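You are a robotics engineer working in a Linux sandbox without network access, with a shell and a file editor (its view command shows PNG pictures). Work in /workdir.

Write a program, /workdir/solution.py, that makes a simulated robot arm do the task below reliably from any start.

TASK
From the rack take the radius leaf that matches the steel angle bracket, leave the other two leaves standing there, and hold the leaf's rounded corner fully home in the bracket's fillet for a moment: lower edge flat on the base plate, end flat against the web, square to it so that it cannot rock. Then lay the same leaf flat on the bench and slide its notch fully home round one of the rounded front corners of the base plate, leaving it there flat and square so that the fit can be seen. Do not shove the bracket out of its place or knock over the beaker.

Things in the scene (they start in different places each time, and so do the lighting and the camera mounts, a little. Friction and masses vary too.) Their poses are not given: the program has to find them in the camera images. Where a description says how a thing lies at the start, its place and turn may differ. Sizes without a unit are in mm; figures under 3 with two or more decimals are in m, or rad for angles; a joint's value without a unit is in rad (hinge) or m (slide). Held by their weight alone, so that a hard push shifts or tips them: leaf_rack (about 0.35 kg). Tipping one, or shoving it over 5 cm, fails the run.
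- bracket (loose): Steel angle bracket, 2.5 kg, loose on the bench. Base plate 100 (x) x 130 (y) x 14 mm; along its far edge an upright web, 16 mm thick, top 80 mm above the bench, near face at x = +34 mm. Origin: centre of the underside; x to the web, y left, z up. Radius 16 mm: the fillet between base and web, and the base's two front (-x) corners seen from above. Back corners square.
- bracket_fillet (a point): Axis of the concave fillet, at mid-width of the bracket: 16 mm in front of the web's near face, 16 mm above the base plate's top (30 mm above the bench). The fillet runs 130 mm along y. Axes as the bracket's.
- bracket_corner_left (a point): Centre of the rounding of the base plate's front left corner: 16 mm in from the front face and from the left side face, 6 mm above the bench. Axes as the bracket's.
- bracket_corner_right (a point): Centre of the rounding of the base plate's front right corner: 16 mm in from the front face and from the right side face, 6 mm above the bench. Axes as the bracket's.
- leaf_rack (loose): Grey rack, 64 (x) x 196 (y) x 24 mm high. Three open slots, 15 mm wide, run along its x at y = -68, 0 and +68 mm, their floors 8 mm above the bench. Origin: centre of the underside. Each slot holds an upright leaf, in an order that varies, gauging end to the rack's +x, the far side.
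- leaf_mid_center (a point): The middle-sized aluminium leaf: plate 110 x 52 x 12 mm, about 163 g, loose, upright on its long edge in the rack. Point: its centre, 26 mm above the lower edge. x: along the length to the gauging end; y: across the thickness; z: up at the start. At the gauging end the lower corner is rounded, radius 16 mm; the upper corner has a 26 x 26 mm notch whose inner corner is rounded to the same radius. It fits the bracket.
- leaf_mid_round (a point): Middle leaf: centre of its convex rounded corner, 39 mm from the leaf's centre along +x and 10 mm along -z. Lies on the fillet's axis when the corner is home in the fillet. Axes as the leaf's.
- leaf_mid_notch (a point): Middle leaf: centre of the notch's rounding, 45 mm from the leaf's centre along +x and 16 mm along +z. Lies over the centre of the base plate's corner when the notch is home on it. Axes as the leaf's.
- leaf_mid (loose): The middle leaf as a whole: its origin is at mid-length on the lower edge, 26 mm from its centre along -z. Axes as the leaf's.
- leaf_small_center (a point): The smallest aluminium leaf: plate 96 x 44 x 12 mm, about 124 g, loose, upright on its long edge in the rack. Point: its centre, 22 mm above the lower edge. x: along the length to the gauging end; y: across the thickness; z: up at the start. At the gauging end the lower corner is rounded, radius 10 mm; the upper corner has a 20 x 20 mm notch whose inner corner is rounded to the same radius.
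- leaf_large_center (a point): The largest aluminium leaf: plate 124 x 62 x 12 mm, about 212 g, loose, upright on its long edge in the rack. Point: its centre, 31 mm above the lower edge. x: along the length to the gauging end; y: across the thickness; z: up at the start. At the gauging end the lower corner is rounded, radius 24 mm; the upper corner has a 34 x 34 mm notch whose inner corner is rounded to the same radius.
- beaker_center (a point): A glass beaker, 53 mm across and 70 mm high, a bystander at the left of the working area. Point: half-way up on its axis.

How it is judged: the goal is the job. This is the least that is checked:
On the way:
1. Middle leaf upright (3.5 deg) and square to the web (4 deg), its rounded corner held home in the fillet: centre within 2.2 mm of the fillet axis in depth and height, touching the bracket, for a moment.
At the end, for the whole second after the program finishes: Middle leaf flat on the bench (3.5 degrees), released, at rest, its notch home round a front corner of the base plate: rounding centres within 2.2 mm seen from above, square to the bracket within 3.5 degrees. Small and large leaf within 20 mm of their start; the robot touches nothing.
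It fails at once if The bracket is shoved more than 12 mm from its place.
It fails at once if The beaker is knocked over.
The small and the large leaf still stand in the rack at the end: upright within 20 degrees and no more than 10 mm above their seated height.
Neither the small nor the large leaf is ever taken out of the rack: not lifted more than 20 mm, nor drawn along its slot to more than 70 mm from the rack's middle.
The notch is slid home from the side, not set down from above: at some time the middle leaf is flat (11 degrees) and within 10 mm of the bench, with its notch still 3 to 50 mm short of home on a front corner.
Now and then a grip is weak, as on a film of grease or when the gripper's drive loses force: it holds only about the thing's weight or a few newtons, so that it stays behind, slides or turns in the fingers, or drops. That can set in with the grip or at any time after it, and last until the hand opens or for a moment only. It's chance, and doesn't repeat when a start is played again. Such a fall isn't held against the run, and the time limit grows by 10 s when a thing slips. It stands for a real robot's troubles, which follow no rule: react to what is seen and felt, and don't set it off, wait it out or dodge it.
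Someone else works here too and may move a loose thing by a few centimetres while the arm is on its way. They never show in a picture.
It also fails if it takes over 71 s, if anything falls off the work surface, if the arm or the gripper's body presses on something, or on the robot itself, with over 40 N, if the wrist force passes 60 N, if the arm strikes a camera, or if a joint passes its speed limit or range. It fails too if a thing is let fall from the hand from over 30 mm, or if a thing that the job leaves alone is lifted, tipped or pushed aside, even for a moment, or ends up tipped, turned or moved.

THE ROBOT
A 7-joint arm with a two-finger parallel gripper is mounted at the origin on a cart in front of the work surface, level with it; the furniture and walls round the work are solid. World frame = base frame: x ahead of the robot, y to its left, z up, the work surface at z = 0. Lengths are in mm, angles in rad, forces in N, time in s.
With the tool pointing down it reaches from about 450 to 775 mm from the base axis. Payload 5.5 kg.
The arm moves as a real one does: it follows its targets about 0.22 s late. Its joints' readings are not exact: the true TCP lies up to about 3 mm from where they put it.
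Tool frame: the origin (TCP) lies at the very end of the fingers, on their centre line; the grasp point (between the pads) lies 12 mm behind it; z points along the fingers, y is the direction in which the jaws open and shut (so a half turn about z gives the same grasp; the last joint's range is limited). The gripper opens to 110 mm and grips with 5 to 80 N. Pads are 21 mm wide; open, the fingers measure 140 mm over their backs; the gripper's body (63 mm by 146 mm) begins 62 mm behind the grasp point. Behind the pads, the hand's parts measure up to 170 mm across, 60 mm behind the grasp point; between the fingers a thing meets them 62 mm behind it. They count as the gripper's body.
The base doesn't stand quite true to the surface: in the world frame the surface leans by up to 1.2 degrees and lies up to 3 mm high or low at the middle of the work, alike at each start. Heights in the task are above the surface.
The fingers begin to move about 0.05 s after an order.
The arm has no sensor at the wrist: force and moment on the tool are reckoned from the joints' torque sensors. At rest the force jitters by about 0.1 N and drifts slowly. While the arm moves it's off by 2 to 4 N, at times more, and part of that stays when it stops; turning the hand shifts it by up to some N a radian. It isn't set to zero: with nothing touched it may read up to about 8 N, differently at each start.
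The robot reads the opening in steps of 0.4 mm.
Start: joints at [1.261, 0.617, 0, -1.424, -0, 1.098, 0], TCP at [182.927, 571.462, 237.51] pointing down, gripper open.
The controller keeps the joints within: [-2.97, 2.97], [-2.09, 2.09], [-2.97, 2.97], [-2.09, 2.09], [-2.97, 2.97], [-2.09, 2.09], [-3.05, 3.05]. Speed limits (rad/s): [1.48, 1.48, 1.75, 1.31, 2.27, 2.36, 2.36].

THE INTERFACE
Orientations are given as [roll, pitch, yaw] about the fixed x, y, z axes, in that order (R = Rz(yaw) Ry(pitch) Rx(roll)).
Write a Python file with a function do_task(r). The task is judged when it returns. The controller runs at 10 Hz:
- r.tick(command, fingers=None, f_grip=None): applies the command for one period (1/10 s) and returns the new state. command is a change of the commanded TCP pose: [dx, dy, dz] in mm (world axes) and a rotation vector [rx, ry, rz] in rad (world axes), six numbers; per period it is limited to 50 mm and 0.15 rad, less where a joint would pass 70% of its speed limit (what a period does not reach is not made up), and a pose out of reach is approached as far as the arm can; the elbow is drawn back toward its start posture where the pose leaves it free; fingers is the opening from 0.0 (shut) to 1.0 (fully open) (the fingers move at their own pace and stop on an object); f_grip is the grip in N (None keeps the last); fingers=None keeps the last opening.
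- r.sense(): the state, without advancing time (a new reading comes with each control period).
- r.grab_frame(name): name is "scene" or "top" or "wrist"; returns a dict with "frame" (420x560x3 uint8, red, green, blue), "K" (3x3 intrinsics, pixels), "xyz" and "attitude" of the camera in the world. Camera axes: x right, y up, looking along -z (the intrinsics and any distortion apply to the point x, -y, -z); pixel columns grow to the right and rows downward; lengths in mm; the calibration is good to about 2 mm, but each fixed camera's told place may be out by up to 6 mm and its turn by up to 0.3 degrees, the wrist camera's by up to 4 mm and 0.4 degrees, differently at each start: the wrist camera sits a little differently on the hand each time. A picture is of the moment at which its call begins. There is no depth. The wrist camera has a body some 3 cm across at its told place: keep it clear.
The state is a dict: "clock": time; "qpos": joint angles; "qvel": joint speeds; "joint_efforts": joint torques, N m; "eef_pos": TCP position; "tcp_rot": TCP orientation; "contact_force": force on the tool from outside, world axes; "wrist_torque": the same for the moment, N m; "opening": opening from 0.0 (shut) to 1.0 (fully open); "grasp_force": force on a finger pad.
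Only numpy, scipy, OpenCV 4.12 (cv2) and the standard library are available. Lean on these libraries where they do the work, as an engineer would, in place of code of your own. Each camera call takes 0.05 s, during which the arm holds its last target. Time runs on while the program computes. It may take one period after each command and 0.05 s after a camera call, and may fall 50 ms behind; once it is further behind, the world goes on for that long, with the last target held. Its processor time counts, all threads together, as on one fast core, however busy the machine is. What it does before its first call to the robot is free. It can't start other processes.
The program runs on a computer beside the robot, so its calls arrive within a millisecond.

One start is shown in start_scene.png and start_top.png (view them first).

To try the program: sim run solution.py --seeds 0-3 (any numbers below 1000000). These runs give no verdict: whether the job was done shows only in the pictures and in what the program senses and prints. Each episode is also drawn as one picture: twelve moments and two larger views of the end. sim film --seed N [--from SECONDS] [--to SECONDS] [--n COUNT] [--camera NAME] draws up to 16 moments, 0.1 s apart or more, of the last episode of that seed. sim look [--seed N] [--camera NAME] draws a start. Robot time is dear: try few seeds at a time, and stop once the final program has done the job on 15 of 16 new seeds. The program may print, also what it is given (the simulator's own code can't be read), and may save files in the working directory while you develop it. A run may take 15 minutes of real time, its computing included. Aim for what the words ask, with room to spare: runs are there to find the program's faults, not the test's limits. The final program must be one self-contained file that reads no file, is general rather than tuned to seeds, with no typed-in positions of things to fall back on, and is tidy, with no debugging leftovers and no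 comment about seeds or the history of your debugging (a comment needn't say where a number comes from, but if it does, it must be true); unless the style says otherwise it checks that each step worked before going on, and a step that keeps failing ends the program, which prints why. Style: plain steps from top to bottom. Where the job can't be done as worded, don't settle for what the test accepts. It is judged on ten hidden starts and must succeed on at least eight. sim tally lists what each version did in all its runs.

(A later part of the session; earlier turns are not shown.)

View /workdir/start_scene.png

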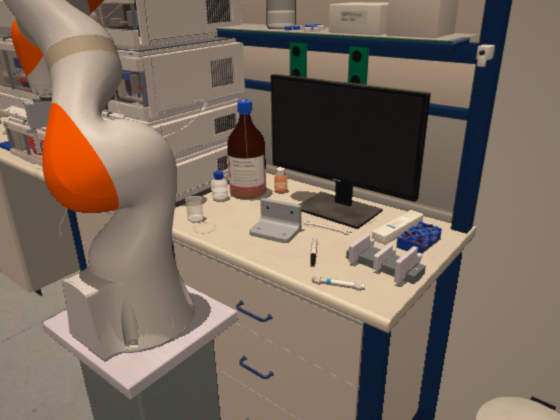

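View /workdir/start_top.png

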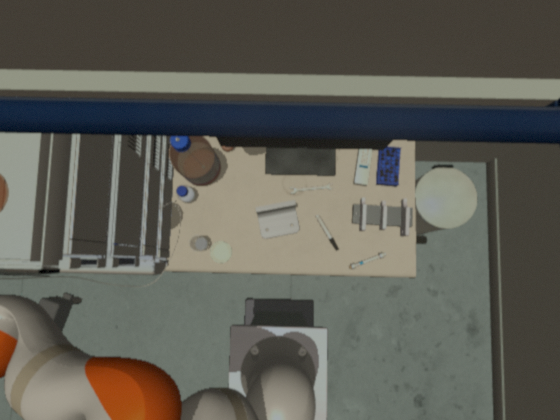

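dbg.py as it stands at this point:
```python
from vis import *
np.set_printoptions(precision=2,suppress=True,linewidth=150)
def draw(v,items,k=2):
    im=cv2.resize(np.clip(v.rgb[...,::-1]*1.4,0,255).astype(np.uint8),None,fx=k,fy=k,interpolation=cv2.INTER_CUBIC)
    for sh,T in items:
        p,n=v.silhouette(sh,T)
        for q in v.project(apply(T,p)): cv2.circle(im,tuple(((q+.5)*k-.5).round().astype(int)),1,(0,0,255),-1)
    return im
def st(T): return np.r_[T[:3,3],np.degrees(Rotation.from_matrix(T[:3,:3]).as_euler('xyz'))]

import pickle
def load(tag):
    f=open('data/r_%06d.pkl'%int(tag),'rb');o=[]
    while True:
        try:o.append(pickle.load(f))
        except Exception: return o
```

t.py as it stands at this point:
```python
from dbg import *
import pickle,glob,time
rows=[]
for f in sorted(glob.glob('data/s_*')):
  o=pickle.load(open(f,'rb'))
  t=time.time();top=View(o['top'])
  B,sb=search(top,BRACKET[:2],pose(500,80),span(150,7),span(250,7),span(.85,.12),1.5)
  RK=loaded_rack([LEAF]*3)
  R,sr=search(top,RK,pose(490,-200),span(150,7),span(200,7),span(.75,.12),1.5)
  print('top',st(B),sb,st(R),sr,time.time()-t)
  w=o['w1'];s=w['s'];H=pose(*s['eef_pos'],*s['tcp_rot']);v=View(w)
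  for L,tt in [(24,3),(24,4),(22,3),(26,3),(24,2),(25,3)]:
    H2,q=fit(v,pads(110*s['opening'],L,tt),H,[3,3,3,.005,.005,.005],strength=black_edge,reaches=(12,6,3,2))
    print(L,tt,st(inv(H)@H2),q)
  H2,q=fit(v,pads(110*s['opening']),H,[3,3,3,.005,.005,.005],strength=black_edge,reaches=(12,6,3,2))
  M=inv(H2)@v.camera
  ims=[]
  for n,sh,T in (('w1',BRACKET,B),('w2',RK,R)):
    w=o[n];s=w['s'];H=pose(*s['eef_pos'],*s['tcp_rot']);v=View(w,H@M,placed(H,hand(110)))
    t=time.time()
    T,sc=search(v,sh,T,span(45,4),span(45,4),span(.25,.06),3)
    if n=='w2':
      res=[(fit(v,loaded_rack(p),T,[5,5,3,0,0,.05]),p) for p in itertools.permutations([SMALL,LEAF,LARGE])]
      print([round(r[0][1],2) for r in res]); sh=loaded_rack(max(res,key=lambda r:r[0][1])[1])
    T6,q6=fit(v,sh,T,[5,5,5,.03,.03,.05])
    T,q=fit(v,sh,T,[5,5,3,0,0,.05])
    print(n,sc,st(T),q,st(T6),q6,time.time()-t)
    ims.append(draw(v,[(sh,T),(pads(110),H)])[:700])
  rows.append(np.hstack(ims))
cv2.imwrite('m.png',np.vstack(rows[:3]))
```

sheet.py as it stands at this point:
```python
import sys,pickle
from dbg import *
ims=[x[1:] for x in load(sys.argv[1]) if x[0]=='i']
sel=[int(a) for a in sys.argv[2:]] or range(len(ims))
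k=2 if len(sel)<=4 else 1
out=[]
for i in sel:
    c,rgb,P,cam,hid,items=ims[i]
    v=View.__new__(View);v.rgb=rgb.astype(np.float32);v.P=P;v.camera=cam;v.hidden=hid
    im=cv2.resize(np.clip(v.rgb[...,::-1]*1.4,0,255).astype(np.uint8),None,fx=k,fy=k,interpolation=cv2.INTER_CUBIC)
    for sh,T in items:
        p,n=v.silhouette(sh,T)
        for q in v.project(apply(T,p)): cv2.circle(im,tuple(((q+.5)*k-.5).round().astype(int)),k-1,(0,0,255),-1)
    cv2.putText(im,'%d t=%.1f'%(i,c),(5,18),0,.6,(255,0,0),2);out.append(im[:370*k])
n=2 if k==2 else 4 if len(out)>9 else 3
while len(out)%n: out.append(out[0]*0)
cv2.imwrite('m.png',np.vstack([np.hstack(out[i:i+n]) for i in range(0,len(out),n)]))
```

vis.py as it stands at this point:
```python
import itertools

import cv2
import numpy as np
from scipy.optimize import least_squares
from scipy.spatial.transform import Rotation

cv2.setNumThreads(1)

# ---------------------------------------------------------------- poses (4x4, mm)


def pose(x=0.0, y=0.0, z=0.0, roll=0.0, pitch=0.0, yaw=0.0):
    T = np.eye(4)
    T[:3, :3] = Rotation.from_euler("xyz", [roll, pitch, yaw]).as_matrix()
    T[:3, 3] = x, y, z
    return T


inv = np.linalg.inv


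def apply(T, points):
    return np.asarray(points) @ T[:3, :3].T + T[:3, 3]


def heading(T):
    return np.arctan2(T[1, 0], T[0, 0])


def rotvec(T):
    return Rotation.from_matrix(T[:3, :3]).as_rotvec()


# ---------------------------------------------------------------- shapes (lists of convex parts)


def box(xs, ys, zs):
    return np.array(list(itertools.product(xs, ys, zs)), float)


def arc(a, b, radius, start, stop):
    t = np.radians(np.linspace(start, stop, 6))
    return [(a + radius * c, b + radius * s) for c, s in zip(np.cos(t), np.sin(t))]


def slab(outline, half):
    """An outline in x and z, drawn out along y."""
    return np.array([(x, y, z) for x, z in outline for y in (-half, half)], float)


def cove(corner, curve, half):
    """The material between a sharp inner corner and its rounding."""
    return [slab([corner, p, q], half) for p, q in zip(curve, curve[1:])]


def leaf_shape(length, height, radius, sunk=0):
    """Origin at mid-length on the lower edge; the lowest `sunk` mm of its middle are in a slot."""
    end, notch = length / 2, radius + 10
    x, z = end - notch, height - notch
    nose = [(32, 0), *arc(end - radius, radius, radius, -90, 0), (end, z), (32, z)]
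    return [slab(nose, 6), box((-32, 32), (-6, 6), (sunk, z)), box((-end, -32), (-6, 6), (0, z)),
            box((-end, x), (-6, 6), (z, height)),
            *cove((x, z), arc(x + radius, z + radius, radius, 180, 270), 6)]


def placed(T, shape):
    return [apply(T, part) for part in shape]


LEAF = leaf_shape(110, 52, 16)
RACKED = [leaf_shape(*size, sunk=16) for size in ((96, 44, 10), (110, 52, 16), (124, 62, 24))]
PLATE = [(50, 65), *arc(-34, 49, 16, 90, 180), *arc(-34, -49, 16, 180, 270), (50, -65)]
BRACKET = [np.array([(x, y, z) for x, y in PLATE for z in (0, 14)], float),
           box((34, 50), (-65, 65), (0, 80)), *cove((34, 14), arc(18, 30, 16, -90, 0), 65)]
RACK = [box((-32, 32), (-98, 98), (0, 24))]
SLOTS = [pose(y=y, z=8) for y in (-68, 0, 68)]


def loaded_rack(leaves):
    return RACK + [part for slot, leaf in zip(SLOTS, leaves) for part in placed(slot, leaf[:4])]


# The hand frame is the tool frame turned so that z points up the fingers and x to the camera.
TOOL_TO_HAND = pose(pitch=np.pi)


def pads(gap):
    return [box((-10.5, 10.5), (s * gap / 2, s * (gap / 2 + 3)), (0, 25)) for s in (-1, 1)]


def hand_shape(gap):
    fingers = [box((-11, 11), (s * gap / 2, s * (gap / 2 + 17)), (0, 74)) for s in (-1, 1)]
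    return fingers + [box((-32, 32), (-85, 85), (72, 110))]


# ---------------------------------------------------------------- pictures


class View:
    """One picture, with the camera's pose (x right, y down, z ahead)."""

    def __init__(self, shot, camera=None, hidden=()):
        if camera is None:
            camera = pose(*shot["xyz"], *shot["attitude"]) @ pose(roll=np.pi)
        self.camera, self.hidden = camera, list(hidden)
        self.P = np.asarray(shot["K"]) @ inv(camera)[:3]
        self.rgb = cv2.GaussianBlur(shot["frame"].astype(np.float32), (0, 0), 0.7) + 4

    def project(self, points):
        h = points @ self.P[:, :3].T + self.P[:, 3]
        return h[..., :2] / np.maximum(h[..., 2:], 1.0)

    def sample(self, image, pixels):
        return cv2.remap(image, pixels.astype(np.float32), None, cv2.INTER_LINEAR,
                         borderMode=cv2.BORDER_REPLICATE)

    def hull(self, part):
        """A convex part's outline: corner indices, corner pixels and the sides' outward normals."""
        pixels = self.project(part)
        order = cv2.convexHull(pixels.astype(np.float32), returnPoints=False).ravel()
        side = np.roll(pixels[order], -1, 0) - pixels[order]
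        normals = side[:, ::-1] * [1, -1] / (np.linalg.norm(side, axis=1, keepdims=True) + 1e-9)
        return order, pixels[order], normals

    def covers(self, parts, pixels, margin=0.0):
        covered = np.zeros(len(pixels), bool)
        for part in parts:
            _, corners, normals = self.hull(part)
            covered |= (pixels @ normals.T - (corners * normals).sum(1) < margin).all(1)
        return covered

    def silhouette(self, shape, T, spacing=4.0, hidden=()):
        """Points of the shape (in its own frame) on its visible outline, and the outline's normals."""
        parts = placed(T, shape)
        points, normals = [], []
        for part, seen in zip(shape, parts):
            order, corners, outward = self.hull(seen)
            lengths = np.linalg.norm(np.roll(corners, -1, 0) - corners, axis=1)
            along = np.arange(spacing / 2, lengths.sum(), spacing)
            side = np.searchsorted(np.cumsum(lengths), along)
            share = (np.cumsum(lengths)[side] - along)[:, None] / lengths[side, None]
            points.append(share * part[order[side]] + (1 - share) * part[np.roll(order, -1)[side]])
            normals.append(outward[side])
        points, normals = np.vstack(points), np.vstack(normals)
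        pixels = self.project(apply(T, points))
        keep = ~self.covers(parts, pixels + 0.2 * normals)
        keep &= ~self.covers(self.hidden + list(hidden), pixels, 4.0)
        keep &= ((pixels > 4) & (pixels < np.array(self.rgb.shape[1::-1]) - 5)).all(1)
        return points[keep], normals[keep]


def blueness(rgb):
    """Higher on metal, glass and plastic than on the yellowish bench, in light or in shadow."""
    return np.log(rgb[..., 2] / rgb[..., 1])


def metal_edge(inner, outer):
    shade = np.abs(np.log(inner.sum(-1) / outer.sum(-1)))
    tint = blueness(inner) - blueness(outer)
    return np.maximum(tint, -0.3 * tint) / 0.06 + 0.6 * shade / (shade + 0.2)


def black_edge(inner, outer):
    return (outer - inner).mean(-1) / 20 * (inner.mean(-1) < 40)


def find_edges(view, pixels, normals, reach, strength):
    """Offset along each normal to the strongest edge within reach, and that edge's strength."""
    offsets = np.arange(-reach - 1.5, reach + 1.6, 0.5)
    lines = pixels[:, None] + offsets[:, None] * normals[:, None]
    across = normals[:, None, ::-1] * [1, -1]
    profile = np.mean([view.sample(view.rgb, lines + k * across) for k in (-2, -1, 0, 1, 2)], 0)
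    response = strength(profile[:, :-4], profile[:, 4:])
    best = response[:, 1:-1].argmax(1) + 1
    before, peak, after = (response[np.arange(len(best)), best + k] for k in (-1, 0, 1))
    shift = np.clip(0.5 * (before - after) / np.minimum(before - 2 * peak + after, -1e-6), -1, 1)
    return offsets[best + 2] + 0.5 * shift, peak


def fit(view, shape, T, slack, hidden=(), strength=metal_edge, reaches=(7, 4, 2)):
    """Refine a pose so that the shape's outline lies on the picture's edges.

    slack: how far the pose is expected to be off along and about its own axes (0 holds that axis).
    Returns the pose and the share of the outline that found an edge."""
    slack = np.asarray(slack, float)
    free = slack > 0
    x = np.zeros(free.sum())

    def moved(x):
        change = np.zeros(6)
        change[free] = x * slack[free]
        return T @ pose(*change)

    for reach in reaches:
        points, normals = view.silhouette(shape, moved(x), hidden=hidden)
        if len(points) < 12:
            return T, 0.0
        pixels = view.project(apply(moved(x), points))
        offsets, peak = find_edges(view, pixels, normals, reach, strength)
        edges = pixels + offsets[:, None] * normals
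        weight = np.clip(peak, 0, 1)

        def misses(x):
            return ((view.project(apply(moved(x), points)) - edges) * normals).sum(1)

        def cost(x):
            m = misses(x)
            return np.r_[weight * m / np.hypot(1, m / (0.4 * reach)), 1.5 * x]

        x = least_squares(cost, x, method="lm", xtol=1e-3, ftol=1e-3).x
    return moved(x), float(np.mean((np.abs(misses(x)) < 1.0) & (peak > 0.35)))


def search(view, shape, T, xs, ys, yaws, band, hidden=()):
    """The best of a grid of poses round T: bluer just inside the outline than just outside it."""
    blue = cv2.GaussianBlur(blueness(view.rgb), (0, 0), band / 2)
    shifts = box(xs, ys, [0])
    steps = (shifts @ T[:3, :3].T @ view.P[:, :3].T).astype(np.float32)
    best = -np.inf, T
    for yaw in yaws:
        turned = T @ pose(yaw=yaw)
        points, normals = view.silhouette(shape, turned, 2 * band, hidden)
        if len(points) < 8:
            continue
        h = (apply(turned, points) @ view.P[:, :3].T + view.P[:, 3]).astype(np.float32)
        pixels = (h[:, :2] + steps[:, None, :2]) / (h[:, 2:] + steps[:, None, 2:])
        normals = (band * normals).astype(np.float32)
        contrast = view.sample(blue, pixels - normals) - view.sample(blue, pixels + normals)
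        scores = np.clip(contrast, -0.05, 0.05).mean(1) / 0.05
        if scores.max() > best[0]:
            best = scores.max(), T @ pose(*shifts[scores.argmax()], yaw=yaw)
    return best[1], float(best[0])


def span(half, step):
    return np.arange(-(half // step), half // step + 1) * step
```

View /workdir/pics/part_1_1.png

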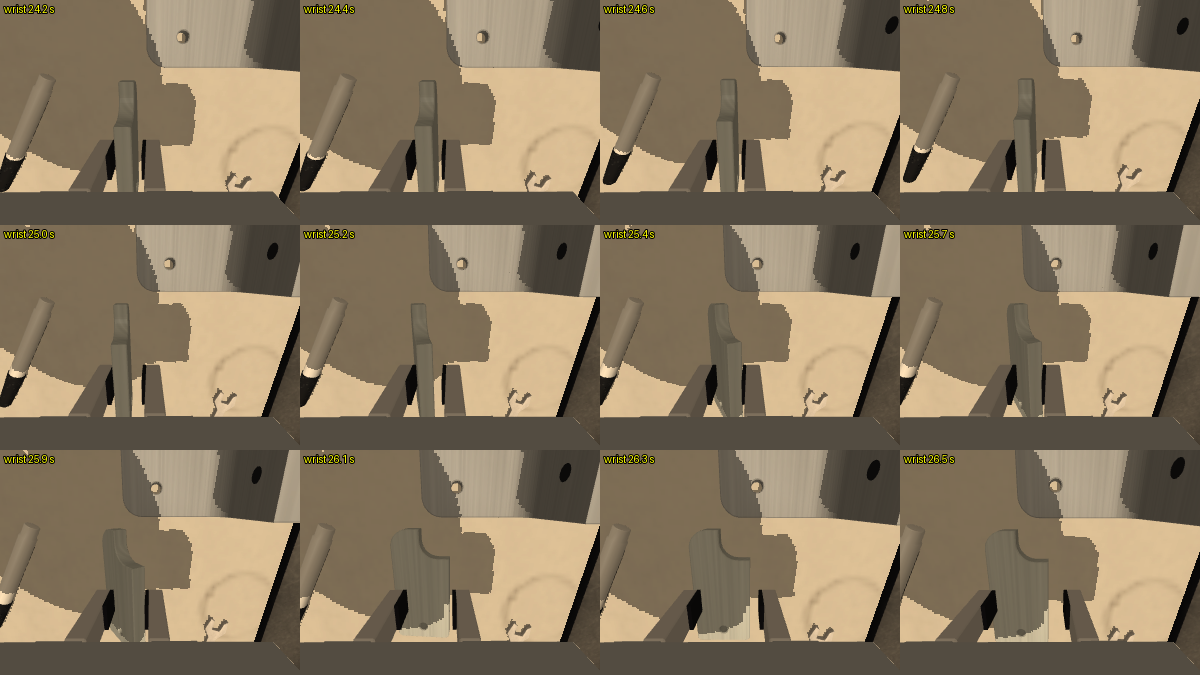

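```bash
cd /workdir; python3 - <<'E'
s=open('vis.py').read()
a=s.index('def leaf_shape');b=s.index('def placed')
s=s[:a]+'''def leaf_shape(length, height, radius):
    """Origin at mid-length on the lower edge."""
    end, x, z = length / 2, length / 2 - radius - 10, height - radius - 10
    lower = [(-end, 0), *arc(end - radius, radius, radius, -90, 0), (end, z), (-end, z)]
    return [slab(lower, 6), box((-end, x), (-6, 6), (0, height)),
            *cove((x, z), arc(x + radius, z + radius, radius, 180, 270), 6)]


def leaf_edges(length, height, radius):
    """What shows of an upright leaf from above: three edges across it, then four along it."""
    end, x, z = length / 2, length / 2 - radius - 10, height - radius - 10
    across = [box([u], (-5, 5), [w]) for u, w in ((end, z), (x, height), (-end, height))]
    return across + [box(us, [y], [w]) for us, w in (((-end, x), height), ((end - 10, end), z))
                     for y in (-6, 6)]


'''+s[b:]
s=s.replace('''LEAF = leaf_shape(110, 52, 16)
RACKED = [leaf_shape(*size, sunk=16) for size in ((96, 44, 10), (110, 52, 16), (124, 62, 24))]''','''SIZES = (96, 44, 10), (110, 52, 16), (124, 62, 24)
LEAF, LEAF_EDGES = leaf_shape(*SIZES[1]), leaf_edges(*SIZES[1])''').replace('leaf[:4]','leaf[:2]')
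s=s.replace('''def black_edge''','''def any_edge(inner, outer):
    return np.maximum(metal_edge(inner, outer), metal_edge(outer, inner))


def black_edge''')
s+='''

def slide_match(view, size, T, reach):
    """Where along its length an upright leaf of this size best explains the picture, and how well."""
    points, normals = view.silhouette(leaf_edges(*size)[:3], T, 2.0)
    shifts = span(reach, 0.5)
    pixels = view.project(apply(T, points + box(shifts, [0], [0])[:, None])).reshape(-1, 2)
    normals = np.tile(normals, (len(shifts), 1))
    inner, outer = (view.sample(view.rgb, (pixels + k * normals).reshape(len(shifts), -1, 2)) for k in (-1.2, 1.2))
    scores = np.tanh(1.5 * any_edge(inner, outer)).mean(1)
    return T @ pose(x=shifts[scores.argmax()]), float(scores.max())
'''
open('vis.py','w').write(s)
E
cat > t.py <<'E'
from dbg import *
import pickle,glob,time
rows=[]
views=[]
for f in sorted(glob.glob('data/s_*')):
  o=pickle.load(open(f,'rb'))
  top=View(o['top'])
  RK=loaded_rack([LEAF]*3)
  R,sr=search(top,RK,pose(490,-200),span(150,7),span(200,7),span(.75,.12),1.5)
  w=o['w1'];s=w['s'];H=pose(*s['eef_pos'],*s['tcp_rot'])@TOOL_TO_HAND;v=View(w)
  H2,q=fit(v,pads(110*s['opening']),H,[3,3,3,.003,.003,.003],strength=black_edge,reaches=(14,7,3,2));print(st(inv(H)@H2),q)
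  M=inv(H2)@v.camera
  views.append(View(w,H@M,placed(H,hand_shape(110))))
  w=o['w2'];s=w['s'];H=pose(*s['eef_pos'],*s['tcp_rot'])@TOOL_TO_HAND;v=View(w,H@M,placed(H,hand_shape(110)))
  T,sc=search(v,RK,R,span(45,4),span(45,4),span(.25,.06),3)
  T,q=fit(v,RACK,T,[5,5,2,0,0,.05],hidden=[p for s_ in SLOTS for p in placed(T@s_,LEAF[:2])]);print(st(T),q)
  t=time.time()
  for sl in SLOTS: print([(round(r[1],2),round((inv(T)@r[0])[0,3],1)) for r in [slide_match(v,z,T@sl,12) for z in SIZES]])
  print(time.time()-t)
ims=[x[1:] for x in load(52232) if x[0]=='i']
def mk(i):
    c,rgb,P,cam,hid,items=ims[i]
    v=View.__new__(View);v.rgb=rgb.astype(np.float32)+4;v.P=P;v.camera=cam;v.hidden=hid;return v,items
R=ims[2][-1][0][1]
for i in (2,3,4):
    v,_=mk(i)
    T,q=fit(v,RACK,R,[5,5,3,0,0,.05],hidden=[p for s_ in SLOTS for p in placed(R@s_,leaf_shape(*SIZES[2])[:2])]);print(st(T),q)
    for sl in SLOTS: print([(round(r[1],2),round((inv(T)@r[0])[0,3],1)) for r in [slide_match(v,z,T@sl,12) for z in SIZES]])
    L,q=fit(v,LEAF_EDGES,T@SLOTS[2],[3,2,0,0,0,.02],strength=any_edge,reaches=(4,2));print('L',st(L),q)
for i in (5,6,7,9,11,12,14):
    v,it=mk(i);T=it[0][1]@pose(0,0,-2)
    L,q=fit(v,LEAF_EDGES,T,[3,1,3,0,.05,0],strength=any_edge,reaches=(4,2));print(i,st(inv(T)@L),q)
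views+= [mk(i)[0] for i in (1,7,14)]
out=[]
for v in views:
    b=cv2.GaussianBlur(blueness(v.rgb),(0,0),1.5);m=np.median(b[:250])
    im=np.clip((b-m)*2000+100,0,255).astype(np.uint8);im=cv2.cvtColor(im,cv2.COLOR_GRAY2BGR);im[b-m>.02,2]=255;im[b-m>.02,0]=0;out.append(im[:330])
out.append(out[0]*0)
cv2.imwrite('m.png',np.vstack([np.hstack(out[i:i+3]) for i in (0,3,6)]))
E
python3 t.py
```

View /workdir/m.png

```text
[-2.85 -0.93 -0.12 -0.05  0.   -0.02] 0.9655172413793104
[ 536.07 -250.47   -1.49    0.      0.    -19.37] 1.0
[(0.62, np.float64(4.0)), (0.32, np.float64(-3.0)), (0.32, np.float64(-10.5))]
[(0.33, np.float64(-8.0)), (0.58, np.float64(0.5)), (0.38, np.float64(7.5))]
[(0.2, np.float64(-1.0)), (0.41, np.float64(-12.0)), (0.58, np.float64(-3.0))]
0.016650915145874023
[-2.61 -0.35  0.79 -0.04 -0.   -0.03] 0.8426966292134831
[ 497.83 -294.13   -1.04    0.      0.    -20.6 ] 1.0
[(0.43, np.float64(5.5)), (0.84, np.float64(-1.5)), (0.38, np.float64(-1.5))]
[(0.69, np.float64(-3.0)), (0.4, np.float64(-5.5)), (0.31, np.float64(-0.5))]
[(0.28, np.float64(1.0)), (0.34, np.float64(7.0)), (0.71, np.float64(-0.5))]
0.00803232192993164
[-0.57  1.59  2.11 -0.04  0.   -0.06] 0.8444444444444444
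[ 503.53 -202.5    -1.31    0.      0.      6.19] 0.9767441860465116
[(0.56, np.float64(11.0)), (0.51, np.float64(3.0)), (0.76, np.float64(-3.0))]
[(0.6, np.float64(6.5)), (0.89, np.float64(-1.5)), (0.43, np.float64(-1.0))]
[(0.95, np.float64(3.0)), (0.42, np.float64(-3.5)), (0.39, np.float64(-10.5))]
0.008127927780151367
[ 0.52  0.05  2.88  0.01 -0.    0.03] 0.9777777777777777
[ 429.59 -205.97   -1.62    0.      0.     27.48] 0.7
[(0.33, np.float64(-1.5)), (0.36, np.float64(9.0)), (0.6, np.float64(1.5))]
[(0.64, np.float64(-1.0)), (0.47, np.float64(8.5)), (0.37, np.float64(1.5))]
[(0.44, np.float64(4.5)), (0.77, np.float64(-2.5)), (0.61, np.float64(10.0))]
0.010953903198242188
[-0.33 -0.18  4.45 -0.03  0.   -0.03] 0.8913043478260869
[ 500.86 -287.44   -1.55    0.      0.    -21.54] 1.0
[(0.82, np.float64(2.0)), (0.36, np.float64(0.0)), (0.36, np.float64(-12.0))]
[(0.26, np.float64(1.0)), (0.38, np.float64(6.5)), (0.81, np.float64(-1.0))]
[(0.39, np.float64(6.0)), (0.72, np.float64(-1.5)), (0.36, np.float64(7.0))]
0.015064239501953125
[ 391.91 -223.67   -1.99   -0.18    0.01   -0.46] 0.7352941176470589
[(0.51, np.float64(1.5)), (0.3, np.float64(1.5)), (0.31, np.float64(10.0))]
[(0.32, np.float64(-1.0)), (0.33, np.float64(-1.0)), (0.63, np.float64(1.5))]
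[(0.41, np.float64(-11.0)), (0.72, np.float64(-0.5)), (0.58, np.float64(11.0))]
L [ 391.84 -154.93    5.79   -0.18    0.01   -0.36] 0.7553956834532374
[ 391.09 -224.18   -4.7    -0.18    0.01   -0.31] 0.9473684210526315
[(0.52, np.float64(1.0)), (0.49, np.float64(11.0)), (0.38, np.float64(-11.0))]
[(0.27, np.float64(-5.0)), (0.38, np.float64(9.0)), (0.45, np.float64(1.5))]
[(0.35, np.float64(6.5)), (0.59, np.float64(-0.5)), (0.37, np.float64(-7.0))]
L [ 391.38 -156.04    3.08   -0.18    0.01   -0.58] 0.6387096774193548
[ 391.09 -224.51   -3.37   -0.18    0.01   -0.44] 0.978021978021978
Traceback (most recent call last):
  File "/workdir/t.py", line 28, in <module>
    for sl in SLOTS: print([(round(r[1],2),round((inv(T)@r[0])[0,3],1)) for r in [slide_match(v,z,T@sl,12) for z in SIZES]])
                                                                                  ~~~~~~~~~~~^^^^^^^^^^^^^
  File "/workdir/vis.py", line 256, in slide_match
    inner, outer = (view.sample(view.rgb, (pixels + k * normals).reshape(len(shifts), -1, 2)) for k in (-1.2, 1.2))
    ^^^^^^^^^^^^
  File "/workdir/vis.py", line 256, in <genexpr>
    inner, outer = (view.sample(view.rgb, (pixels + k * normals).reshape(len(shifts), -1, 2)) for k in (-1.2, 1.2))
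                    ~~~~~~~~~~~^^^^^^^^^^^^^^^^^^^^^^^^^^^^^^^^^^^^^^^^^^^^^^^^^^^^^^^^^^^^^^
  File "/workdir/vis.py", line 121, in sample
    return cv2.remap(image, pixels.astype(np.float32), None, cv2.INTER_LINEAR,
           ~~~~~~~~~^^^^^^^^^^^^^^^^^^^^^^^^^^^^^^^^^^^^^^^^^^^^^^^^^^^^^^^^^^
cv2.error: OpenCV(4.12.0) /io/opencv/modules/imgproc/src/imgwarp.cpp:1703: error: (-215:Assertion failed) !_map1.empty() in function 'remap'
```

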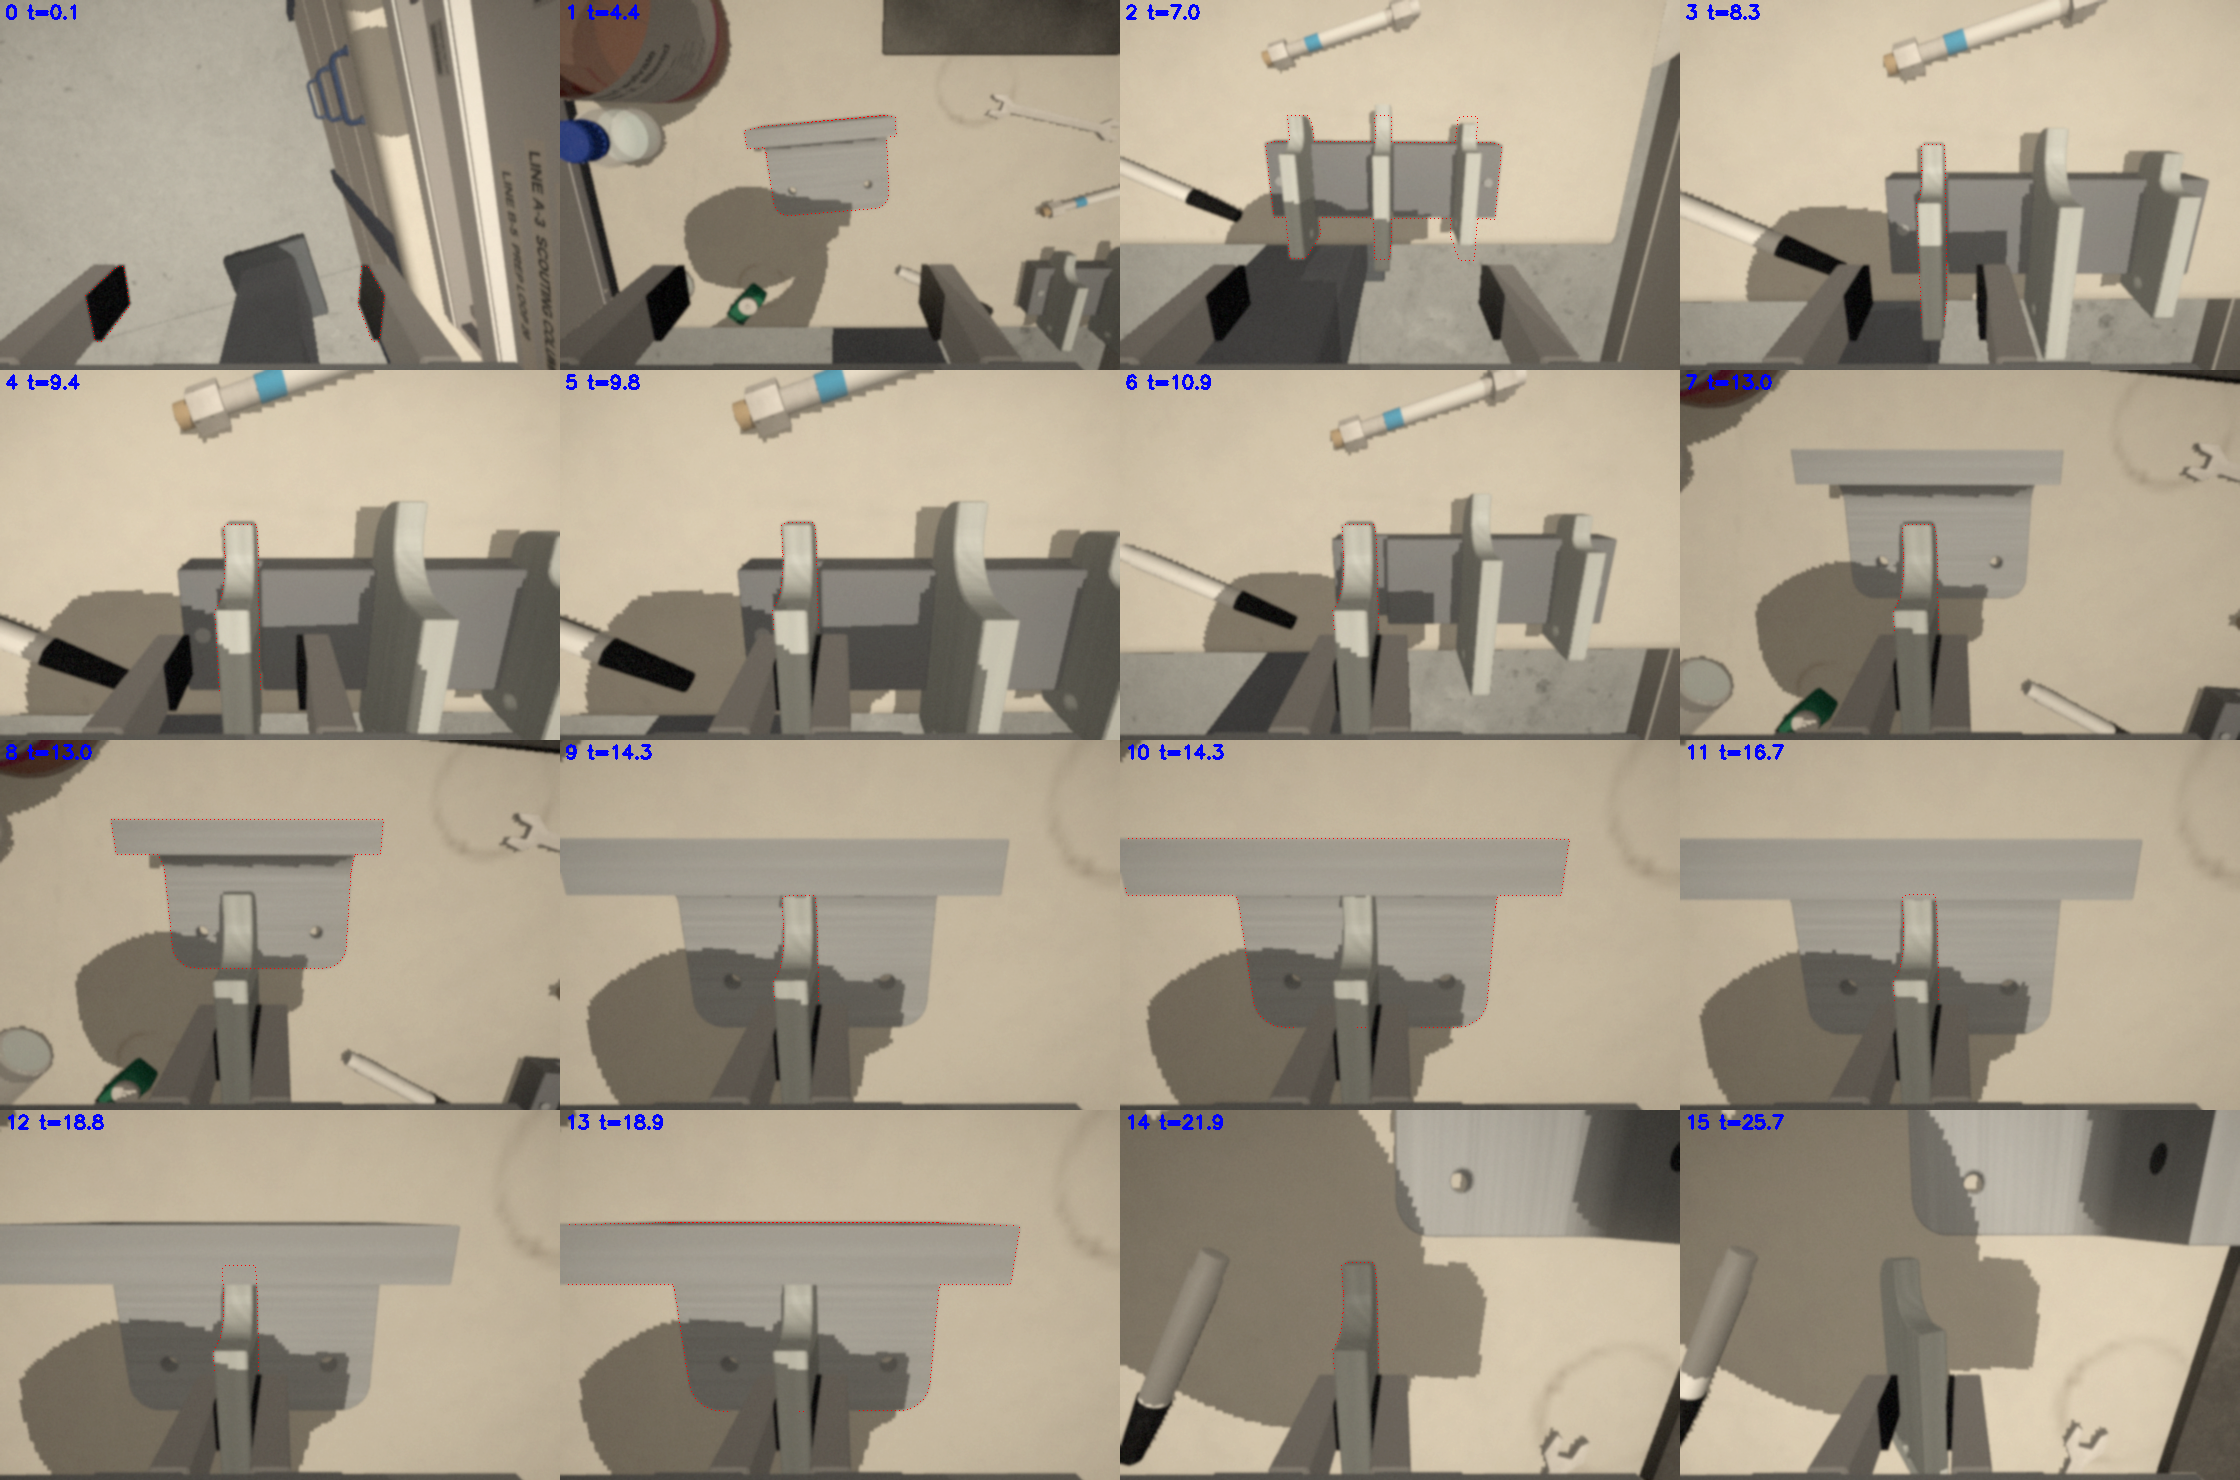

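```bash
cd /workdir; python3 - <<'E'
s=open('t.py').read()
s=s.replace("for sl in SLOTS: print([(round(r[1],2),round((inv(T)@r[0])[0,3],1)) for r in [slide_match(v,z,T@sl,12) for z in SIZES]])","pass")
s=s.replace("for i in (5,6,7","""for c in (0,1,1.5,2,3):
  RK=[np.vstack([box((-32,32),(-98,98),(0,24-c)),box((c-32,32-c),(c-98,98-c),[24])])]
  print(c,[st(fit(mk(i)[0],RK,R,[5,5,5,0,0,.05],hidden=[p for s_ in SLOTS for p in placed(R@s_,leaf_shape(*SIZES[2])[:2])])[0])[:3] for i in (2,3,4,5)])
for i in (5,6,7""")
open('t.py','w').write(s)
E
python3 t.py | tail -13; cp m.png m2.png; python3 sheet.py 52232 4 10 14 0
```

View /workdir/m2.png

View /workdir/m.png

```text
L [ 391.51 -156.28    4.42   -0.18    0.01   -0.81] 0.5238095238095238
0 [array([ 391.9 , -223.68,   -1.99]), array([ 390.85, -224.04,   -5.29]), array([ 391.07, -224.49,   -3.41]), array([ 390.96, -224.42,   -3.61])]
1 [array([ 391.99, -223.67,   -1.03]), array([ 391.27, -224.22,   -3.58]), array([ 391.39, -224.63,   -2.  ]), array([ 391.31, -224.6 ,   -2.18])]
1.5 [array([ 392.03, -223.67,   -0.56]), array([ 391.35, -224.25,   -2.97]), array([ 391.56, -224.7 ,   -1.32]), array([ 391.48, -224.71,   -1.43])]
2 [array([ 392.08, -223.67,   -0.08]), array([ 391.45, -224.3 ,   -2.3 ]), array([ 391.73, -224.83,   -0.55]), array([ 391.64, -224.77,   -0.71])]
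3 [array([ 392.17, -223.66,    0.87]), array([ 391.6 , -224.34,   -1.07]), array([ 392.08, -224.96,    0.95]), array([ 391.99, -224.92,    0.75])]
5 [ 0.88 -0.03  1.67  0.   -1.1   0.  ] 0.5844155844155844
6 [ 1.78 -0.1   1.41 -0.   -1.44 -0.  ] 0.8571428571428571
7 [ 0.55  0.05  1.09  0.   -0.35  0.  ] 0.6052631578947368
9 [ 0.96  0.12  1.06  0.   -0.39  0.  ] 0.6493506493506493
11 [ 0.19  0.21  0.96 -0.   -0.19  0.  ] 0.5256410256410257
12 [ 0.08  0.09  0.18  0.    0.1  -0.  ] 0.4177215189873418
14 [ 0.45  0.2   0.71  0.   -0.32  0.  ] 0.4625
```

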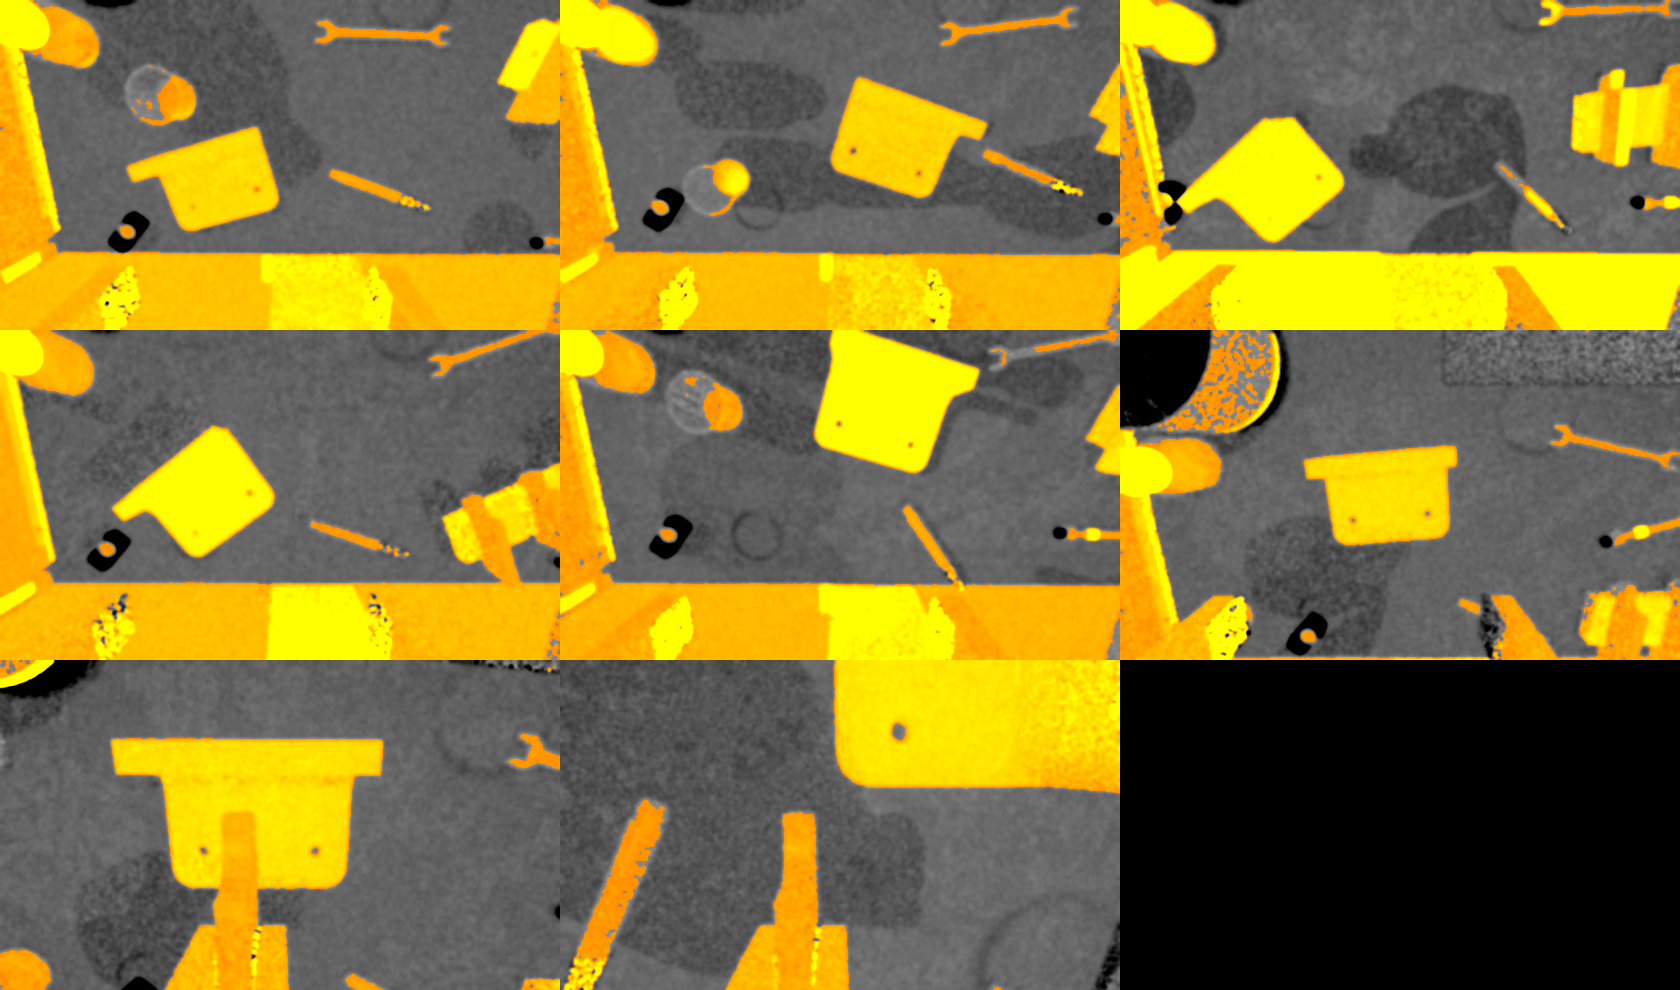

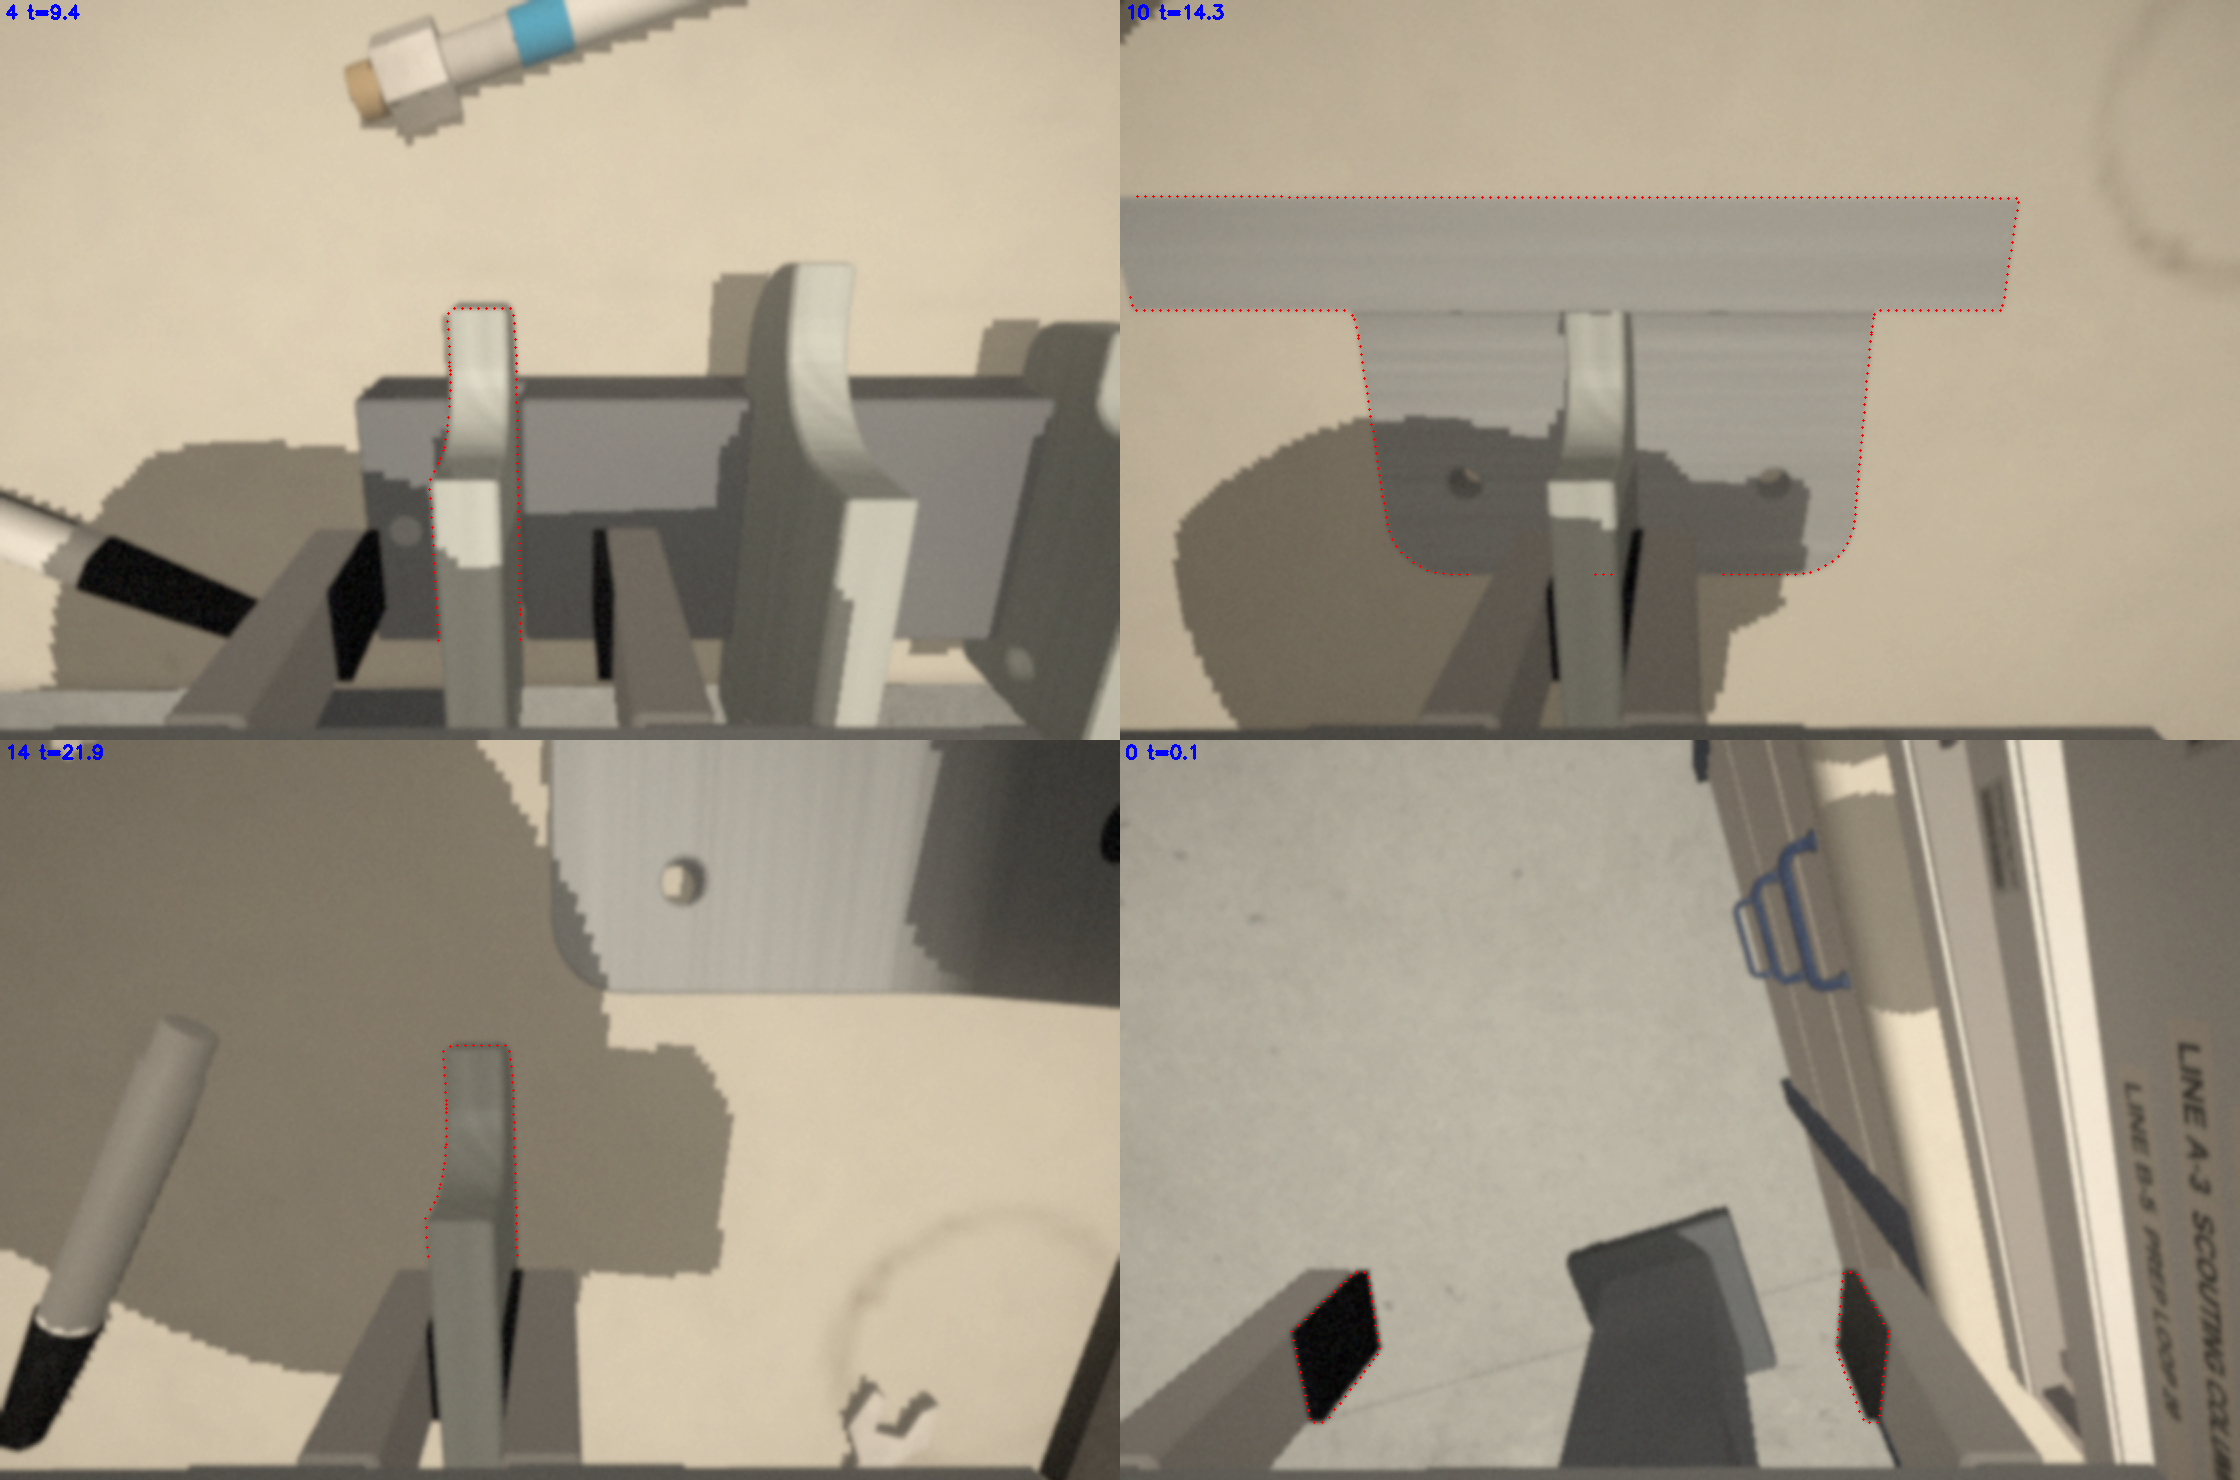

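```bash
cd /workdir; python3 - <<'E'
s=open('vis.py').read()
a=s.index('def black_edge');b=s.index('def fit(')
s=s[:a]+'''def black_edge(inner, outer):
    return 3 * np.log(outer.sum(-1) / inner.sum(-1))


def find_edges(view, pixels, normals, reach, strength):
    """Offset along each normal to the strongest edge within reach, and that edge's strength."""
    offsets = np.arange(-reach - 2.5, reach + 2.6, 0.5)
    lines = pixels[:, None] + offsets[:, None] * normals[:, None]
    across = normals[:, None, ::-1] * [1, -1]
    profile = np.mean([view.sample(view.rgb, lines + k * across) for k in (-2, -1, 0, 1, 2)], 0)
    response = strength(profile[:, 3:-7], profile[:, 7:-3])
    window = response.argmax(1)[:, None] + np.arange(11)
    colours = np.take_along_axis(profile, window[..., None], 1)
    # The edge lies at the centre of the colour step, which the strength's peak misses a little.
    step = colours[:, 8] - colours[:, 2]
    slope = np.maximum((np.diff(colours, axis=1) * step[:, None]).sum(2), 1e-3) ** 2
    return (slope * (offsets[window[:, 1:]] - 0.25)).sum(1) / slope.sum(1), response.max(1)


'''+s[b:]
s=s.replace("return fingers + [box((-32, 32), (-85, 85), (72, 110))]","return fingers + [box((-14, 14), (-85, 85), (72, 86)), box((-32, 32), (-73, 73), (85, 110))]")
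open('vis.py','w').write(s)
s=open('t.py').read()
s=s.replace("(0,1,1.5,2,3)","(0,)").replace("  for sl in SLOTS: print","  for sl in []: print")
s=s.replace("views+=","""for i in (1,8,10,13):
    v,it=mk(i);print('B',st(fit(v,BRACKET,it[0][1],[5,5,5,.02,.02,.05])[0]))
for i in (0,1,2):
    v,it=mk(i)
    if i==0: M=inv(it[0][1])@v.camera
    H=v.camera@inv(M);r=fit(v,pads(109.8),H,[3,3,3,.003,.003,.003],strength=black_edge,reaches=(14,7,3,2));print('pad',st(inv(H)@r[0]),r[1])
views+=""")
s=s.replace("  M=inv(H2)@v.camera\n","""  M=inv(H2)@v.camera
  B,sb=search(top,BRACKET[:2],pose(500,80),span(150,7),span(250,7),span(.85,.12),1.5)
  vv=View(w,H@M,placed(H,hand_shape(110)));B,sc=search(vv,BRACKET,B,span(45,4),span(45,4),span(.25,.06),3);r=fit(vv,BRACKET,B,[5,5,5,.02,.02,.05]);print('B',st(r[0]),r[1])
""").replace("[5,5,2,0,0,.05]","[5,5,5,0,0,.05]").replace("  print(time.time()-t)\n","")
open('t.py','w').write(s)
E
python3 t.py
```

```text
[-2.74 -0.97 -0.14 -0.04 -0.    0.  ] 0.9310344827586207
B [422.63 172.97  -1.74  -0.    -0.24  15.67] 0.7352941176470589
[ 535.88 -250.21   -0.3     0.      0.    -19.36] 0.967032967032967
[-2.65 -0.37  0.75 -0.04  0.   -0.03] 0.8522727272727273
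B [466.98  35.2    0.13  -0.16   0.06 -18.3 ] 0.9285714285714286
[ 498.03 -293.58    0.69    0.      0.    -20.59] 0.8395061728395061
[-0.64  1.59  2.07 -0.04  0.   -0.04] 0.8444444444444444
B [418.15 240.74  -1.59  -0.22  -1.03  38.72] 0.8559322033898306
[ 503.74 -202.68    1.03    0.      0.      6.13] 0.9886363636363636
[0.64 0.05 2.79 0.01 0.   0.03] 1.0
B [436.83 179.78  -0.3    0.06  -0.51  36.08] 0.8695652173913043
[ 430.03 -206.15   -1.52    0.      0.     27.  ] 0.8902439024390244
[-0.39 -0.21  4.38 -0.03  0.   -0.02] 0.8478260869565217
B [530.22  51.87  -1.35   0.32   1.14 -15.36] 0.983739837398374
[ 500.83 -287.2    -0.06    0.      0.    -21.62] 0.9651162790697675
[ 393.   -223.7    -0.89   -0.18    0.01   -0.42] 0.9803921568627451
L [ 392.43 -155.66    6.9    -0.18    0.01   -0.36] 0.8705035971223022
[ 391.95 -224.24   -2.67   -0.18    0.01   -0.35] 0.9479166666666666
L [ 391.2  -156.65    5.12   -0.18    0.01   -0.68] 0.7741935483870968
[ 391.96 -224.76   -1.7    -0.18    0.01   -0.43] 0.967032967032967
L [ 391.58 -156.95    6.09   -0.18    0.01   -0.87] 0.7380952380952381
0 [array([ 393.01, -223.7 ,   -0.85]), array([ 391.94, -224.24,   -2.69]), array([ 391.96, -224.76,   -1.69]), array([ 391.9 , -224.76,   -1.81])]
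5 [ 1.11 -0.17  1.79  0.   -1.31  0.  ] 0.9210526315789473
6 [ 1.62 -0.2   0.85  0.   -1.7   0.  ] 0.9210526315789473
7 [-0.03  0.01  0.51  0.   -0.02  0.  ] 0.84
9 [ 0.54  0.02  0.71 -0.   -0.23  0.  ] 0.8421052631578947
11 [-0.28  0.11  0.44  0.    0.02  0.  ] 0.75
12 [ 0.18  0.11  0.74  0.   -0.12 -0.  ] 0.5526315789473685
14 [ 0.21  0.13  1.17  0.   -0.96  0.  ] 0.5714285714285714
B [541.05 117.16   1.1    0.3   -0.04   4.97]
B [541.35 115.78   0.74   0.22  -0.11   4.89]
B [542.12 115.25   0.98   0.03  -0.3    4.88]
B [542.74 115.22   0.99   0.05  -0.24   4.89]
pad [ 0.68 -0.14  0.21  0.01  0.    0.01] 0.8888888888888888
pad [-0.  0.  0.  0.  0.  0.] 0.0
pad [ 0.  0.  0.  0.  0. -0.] 0.0
```

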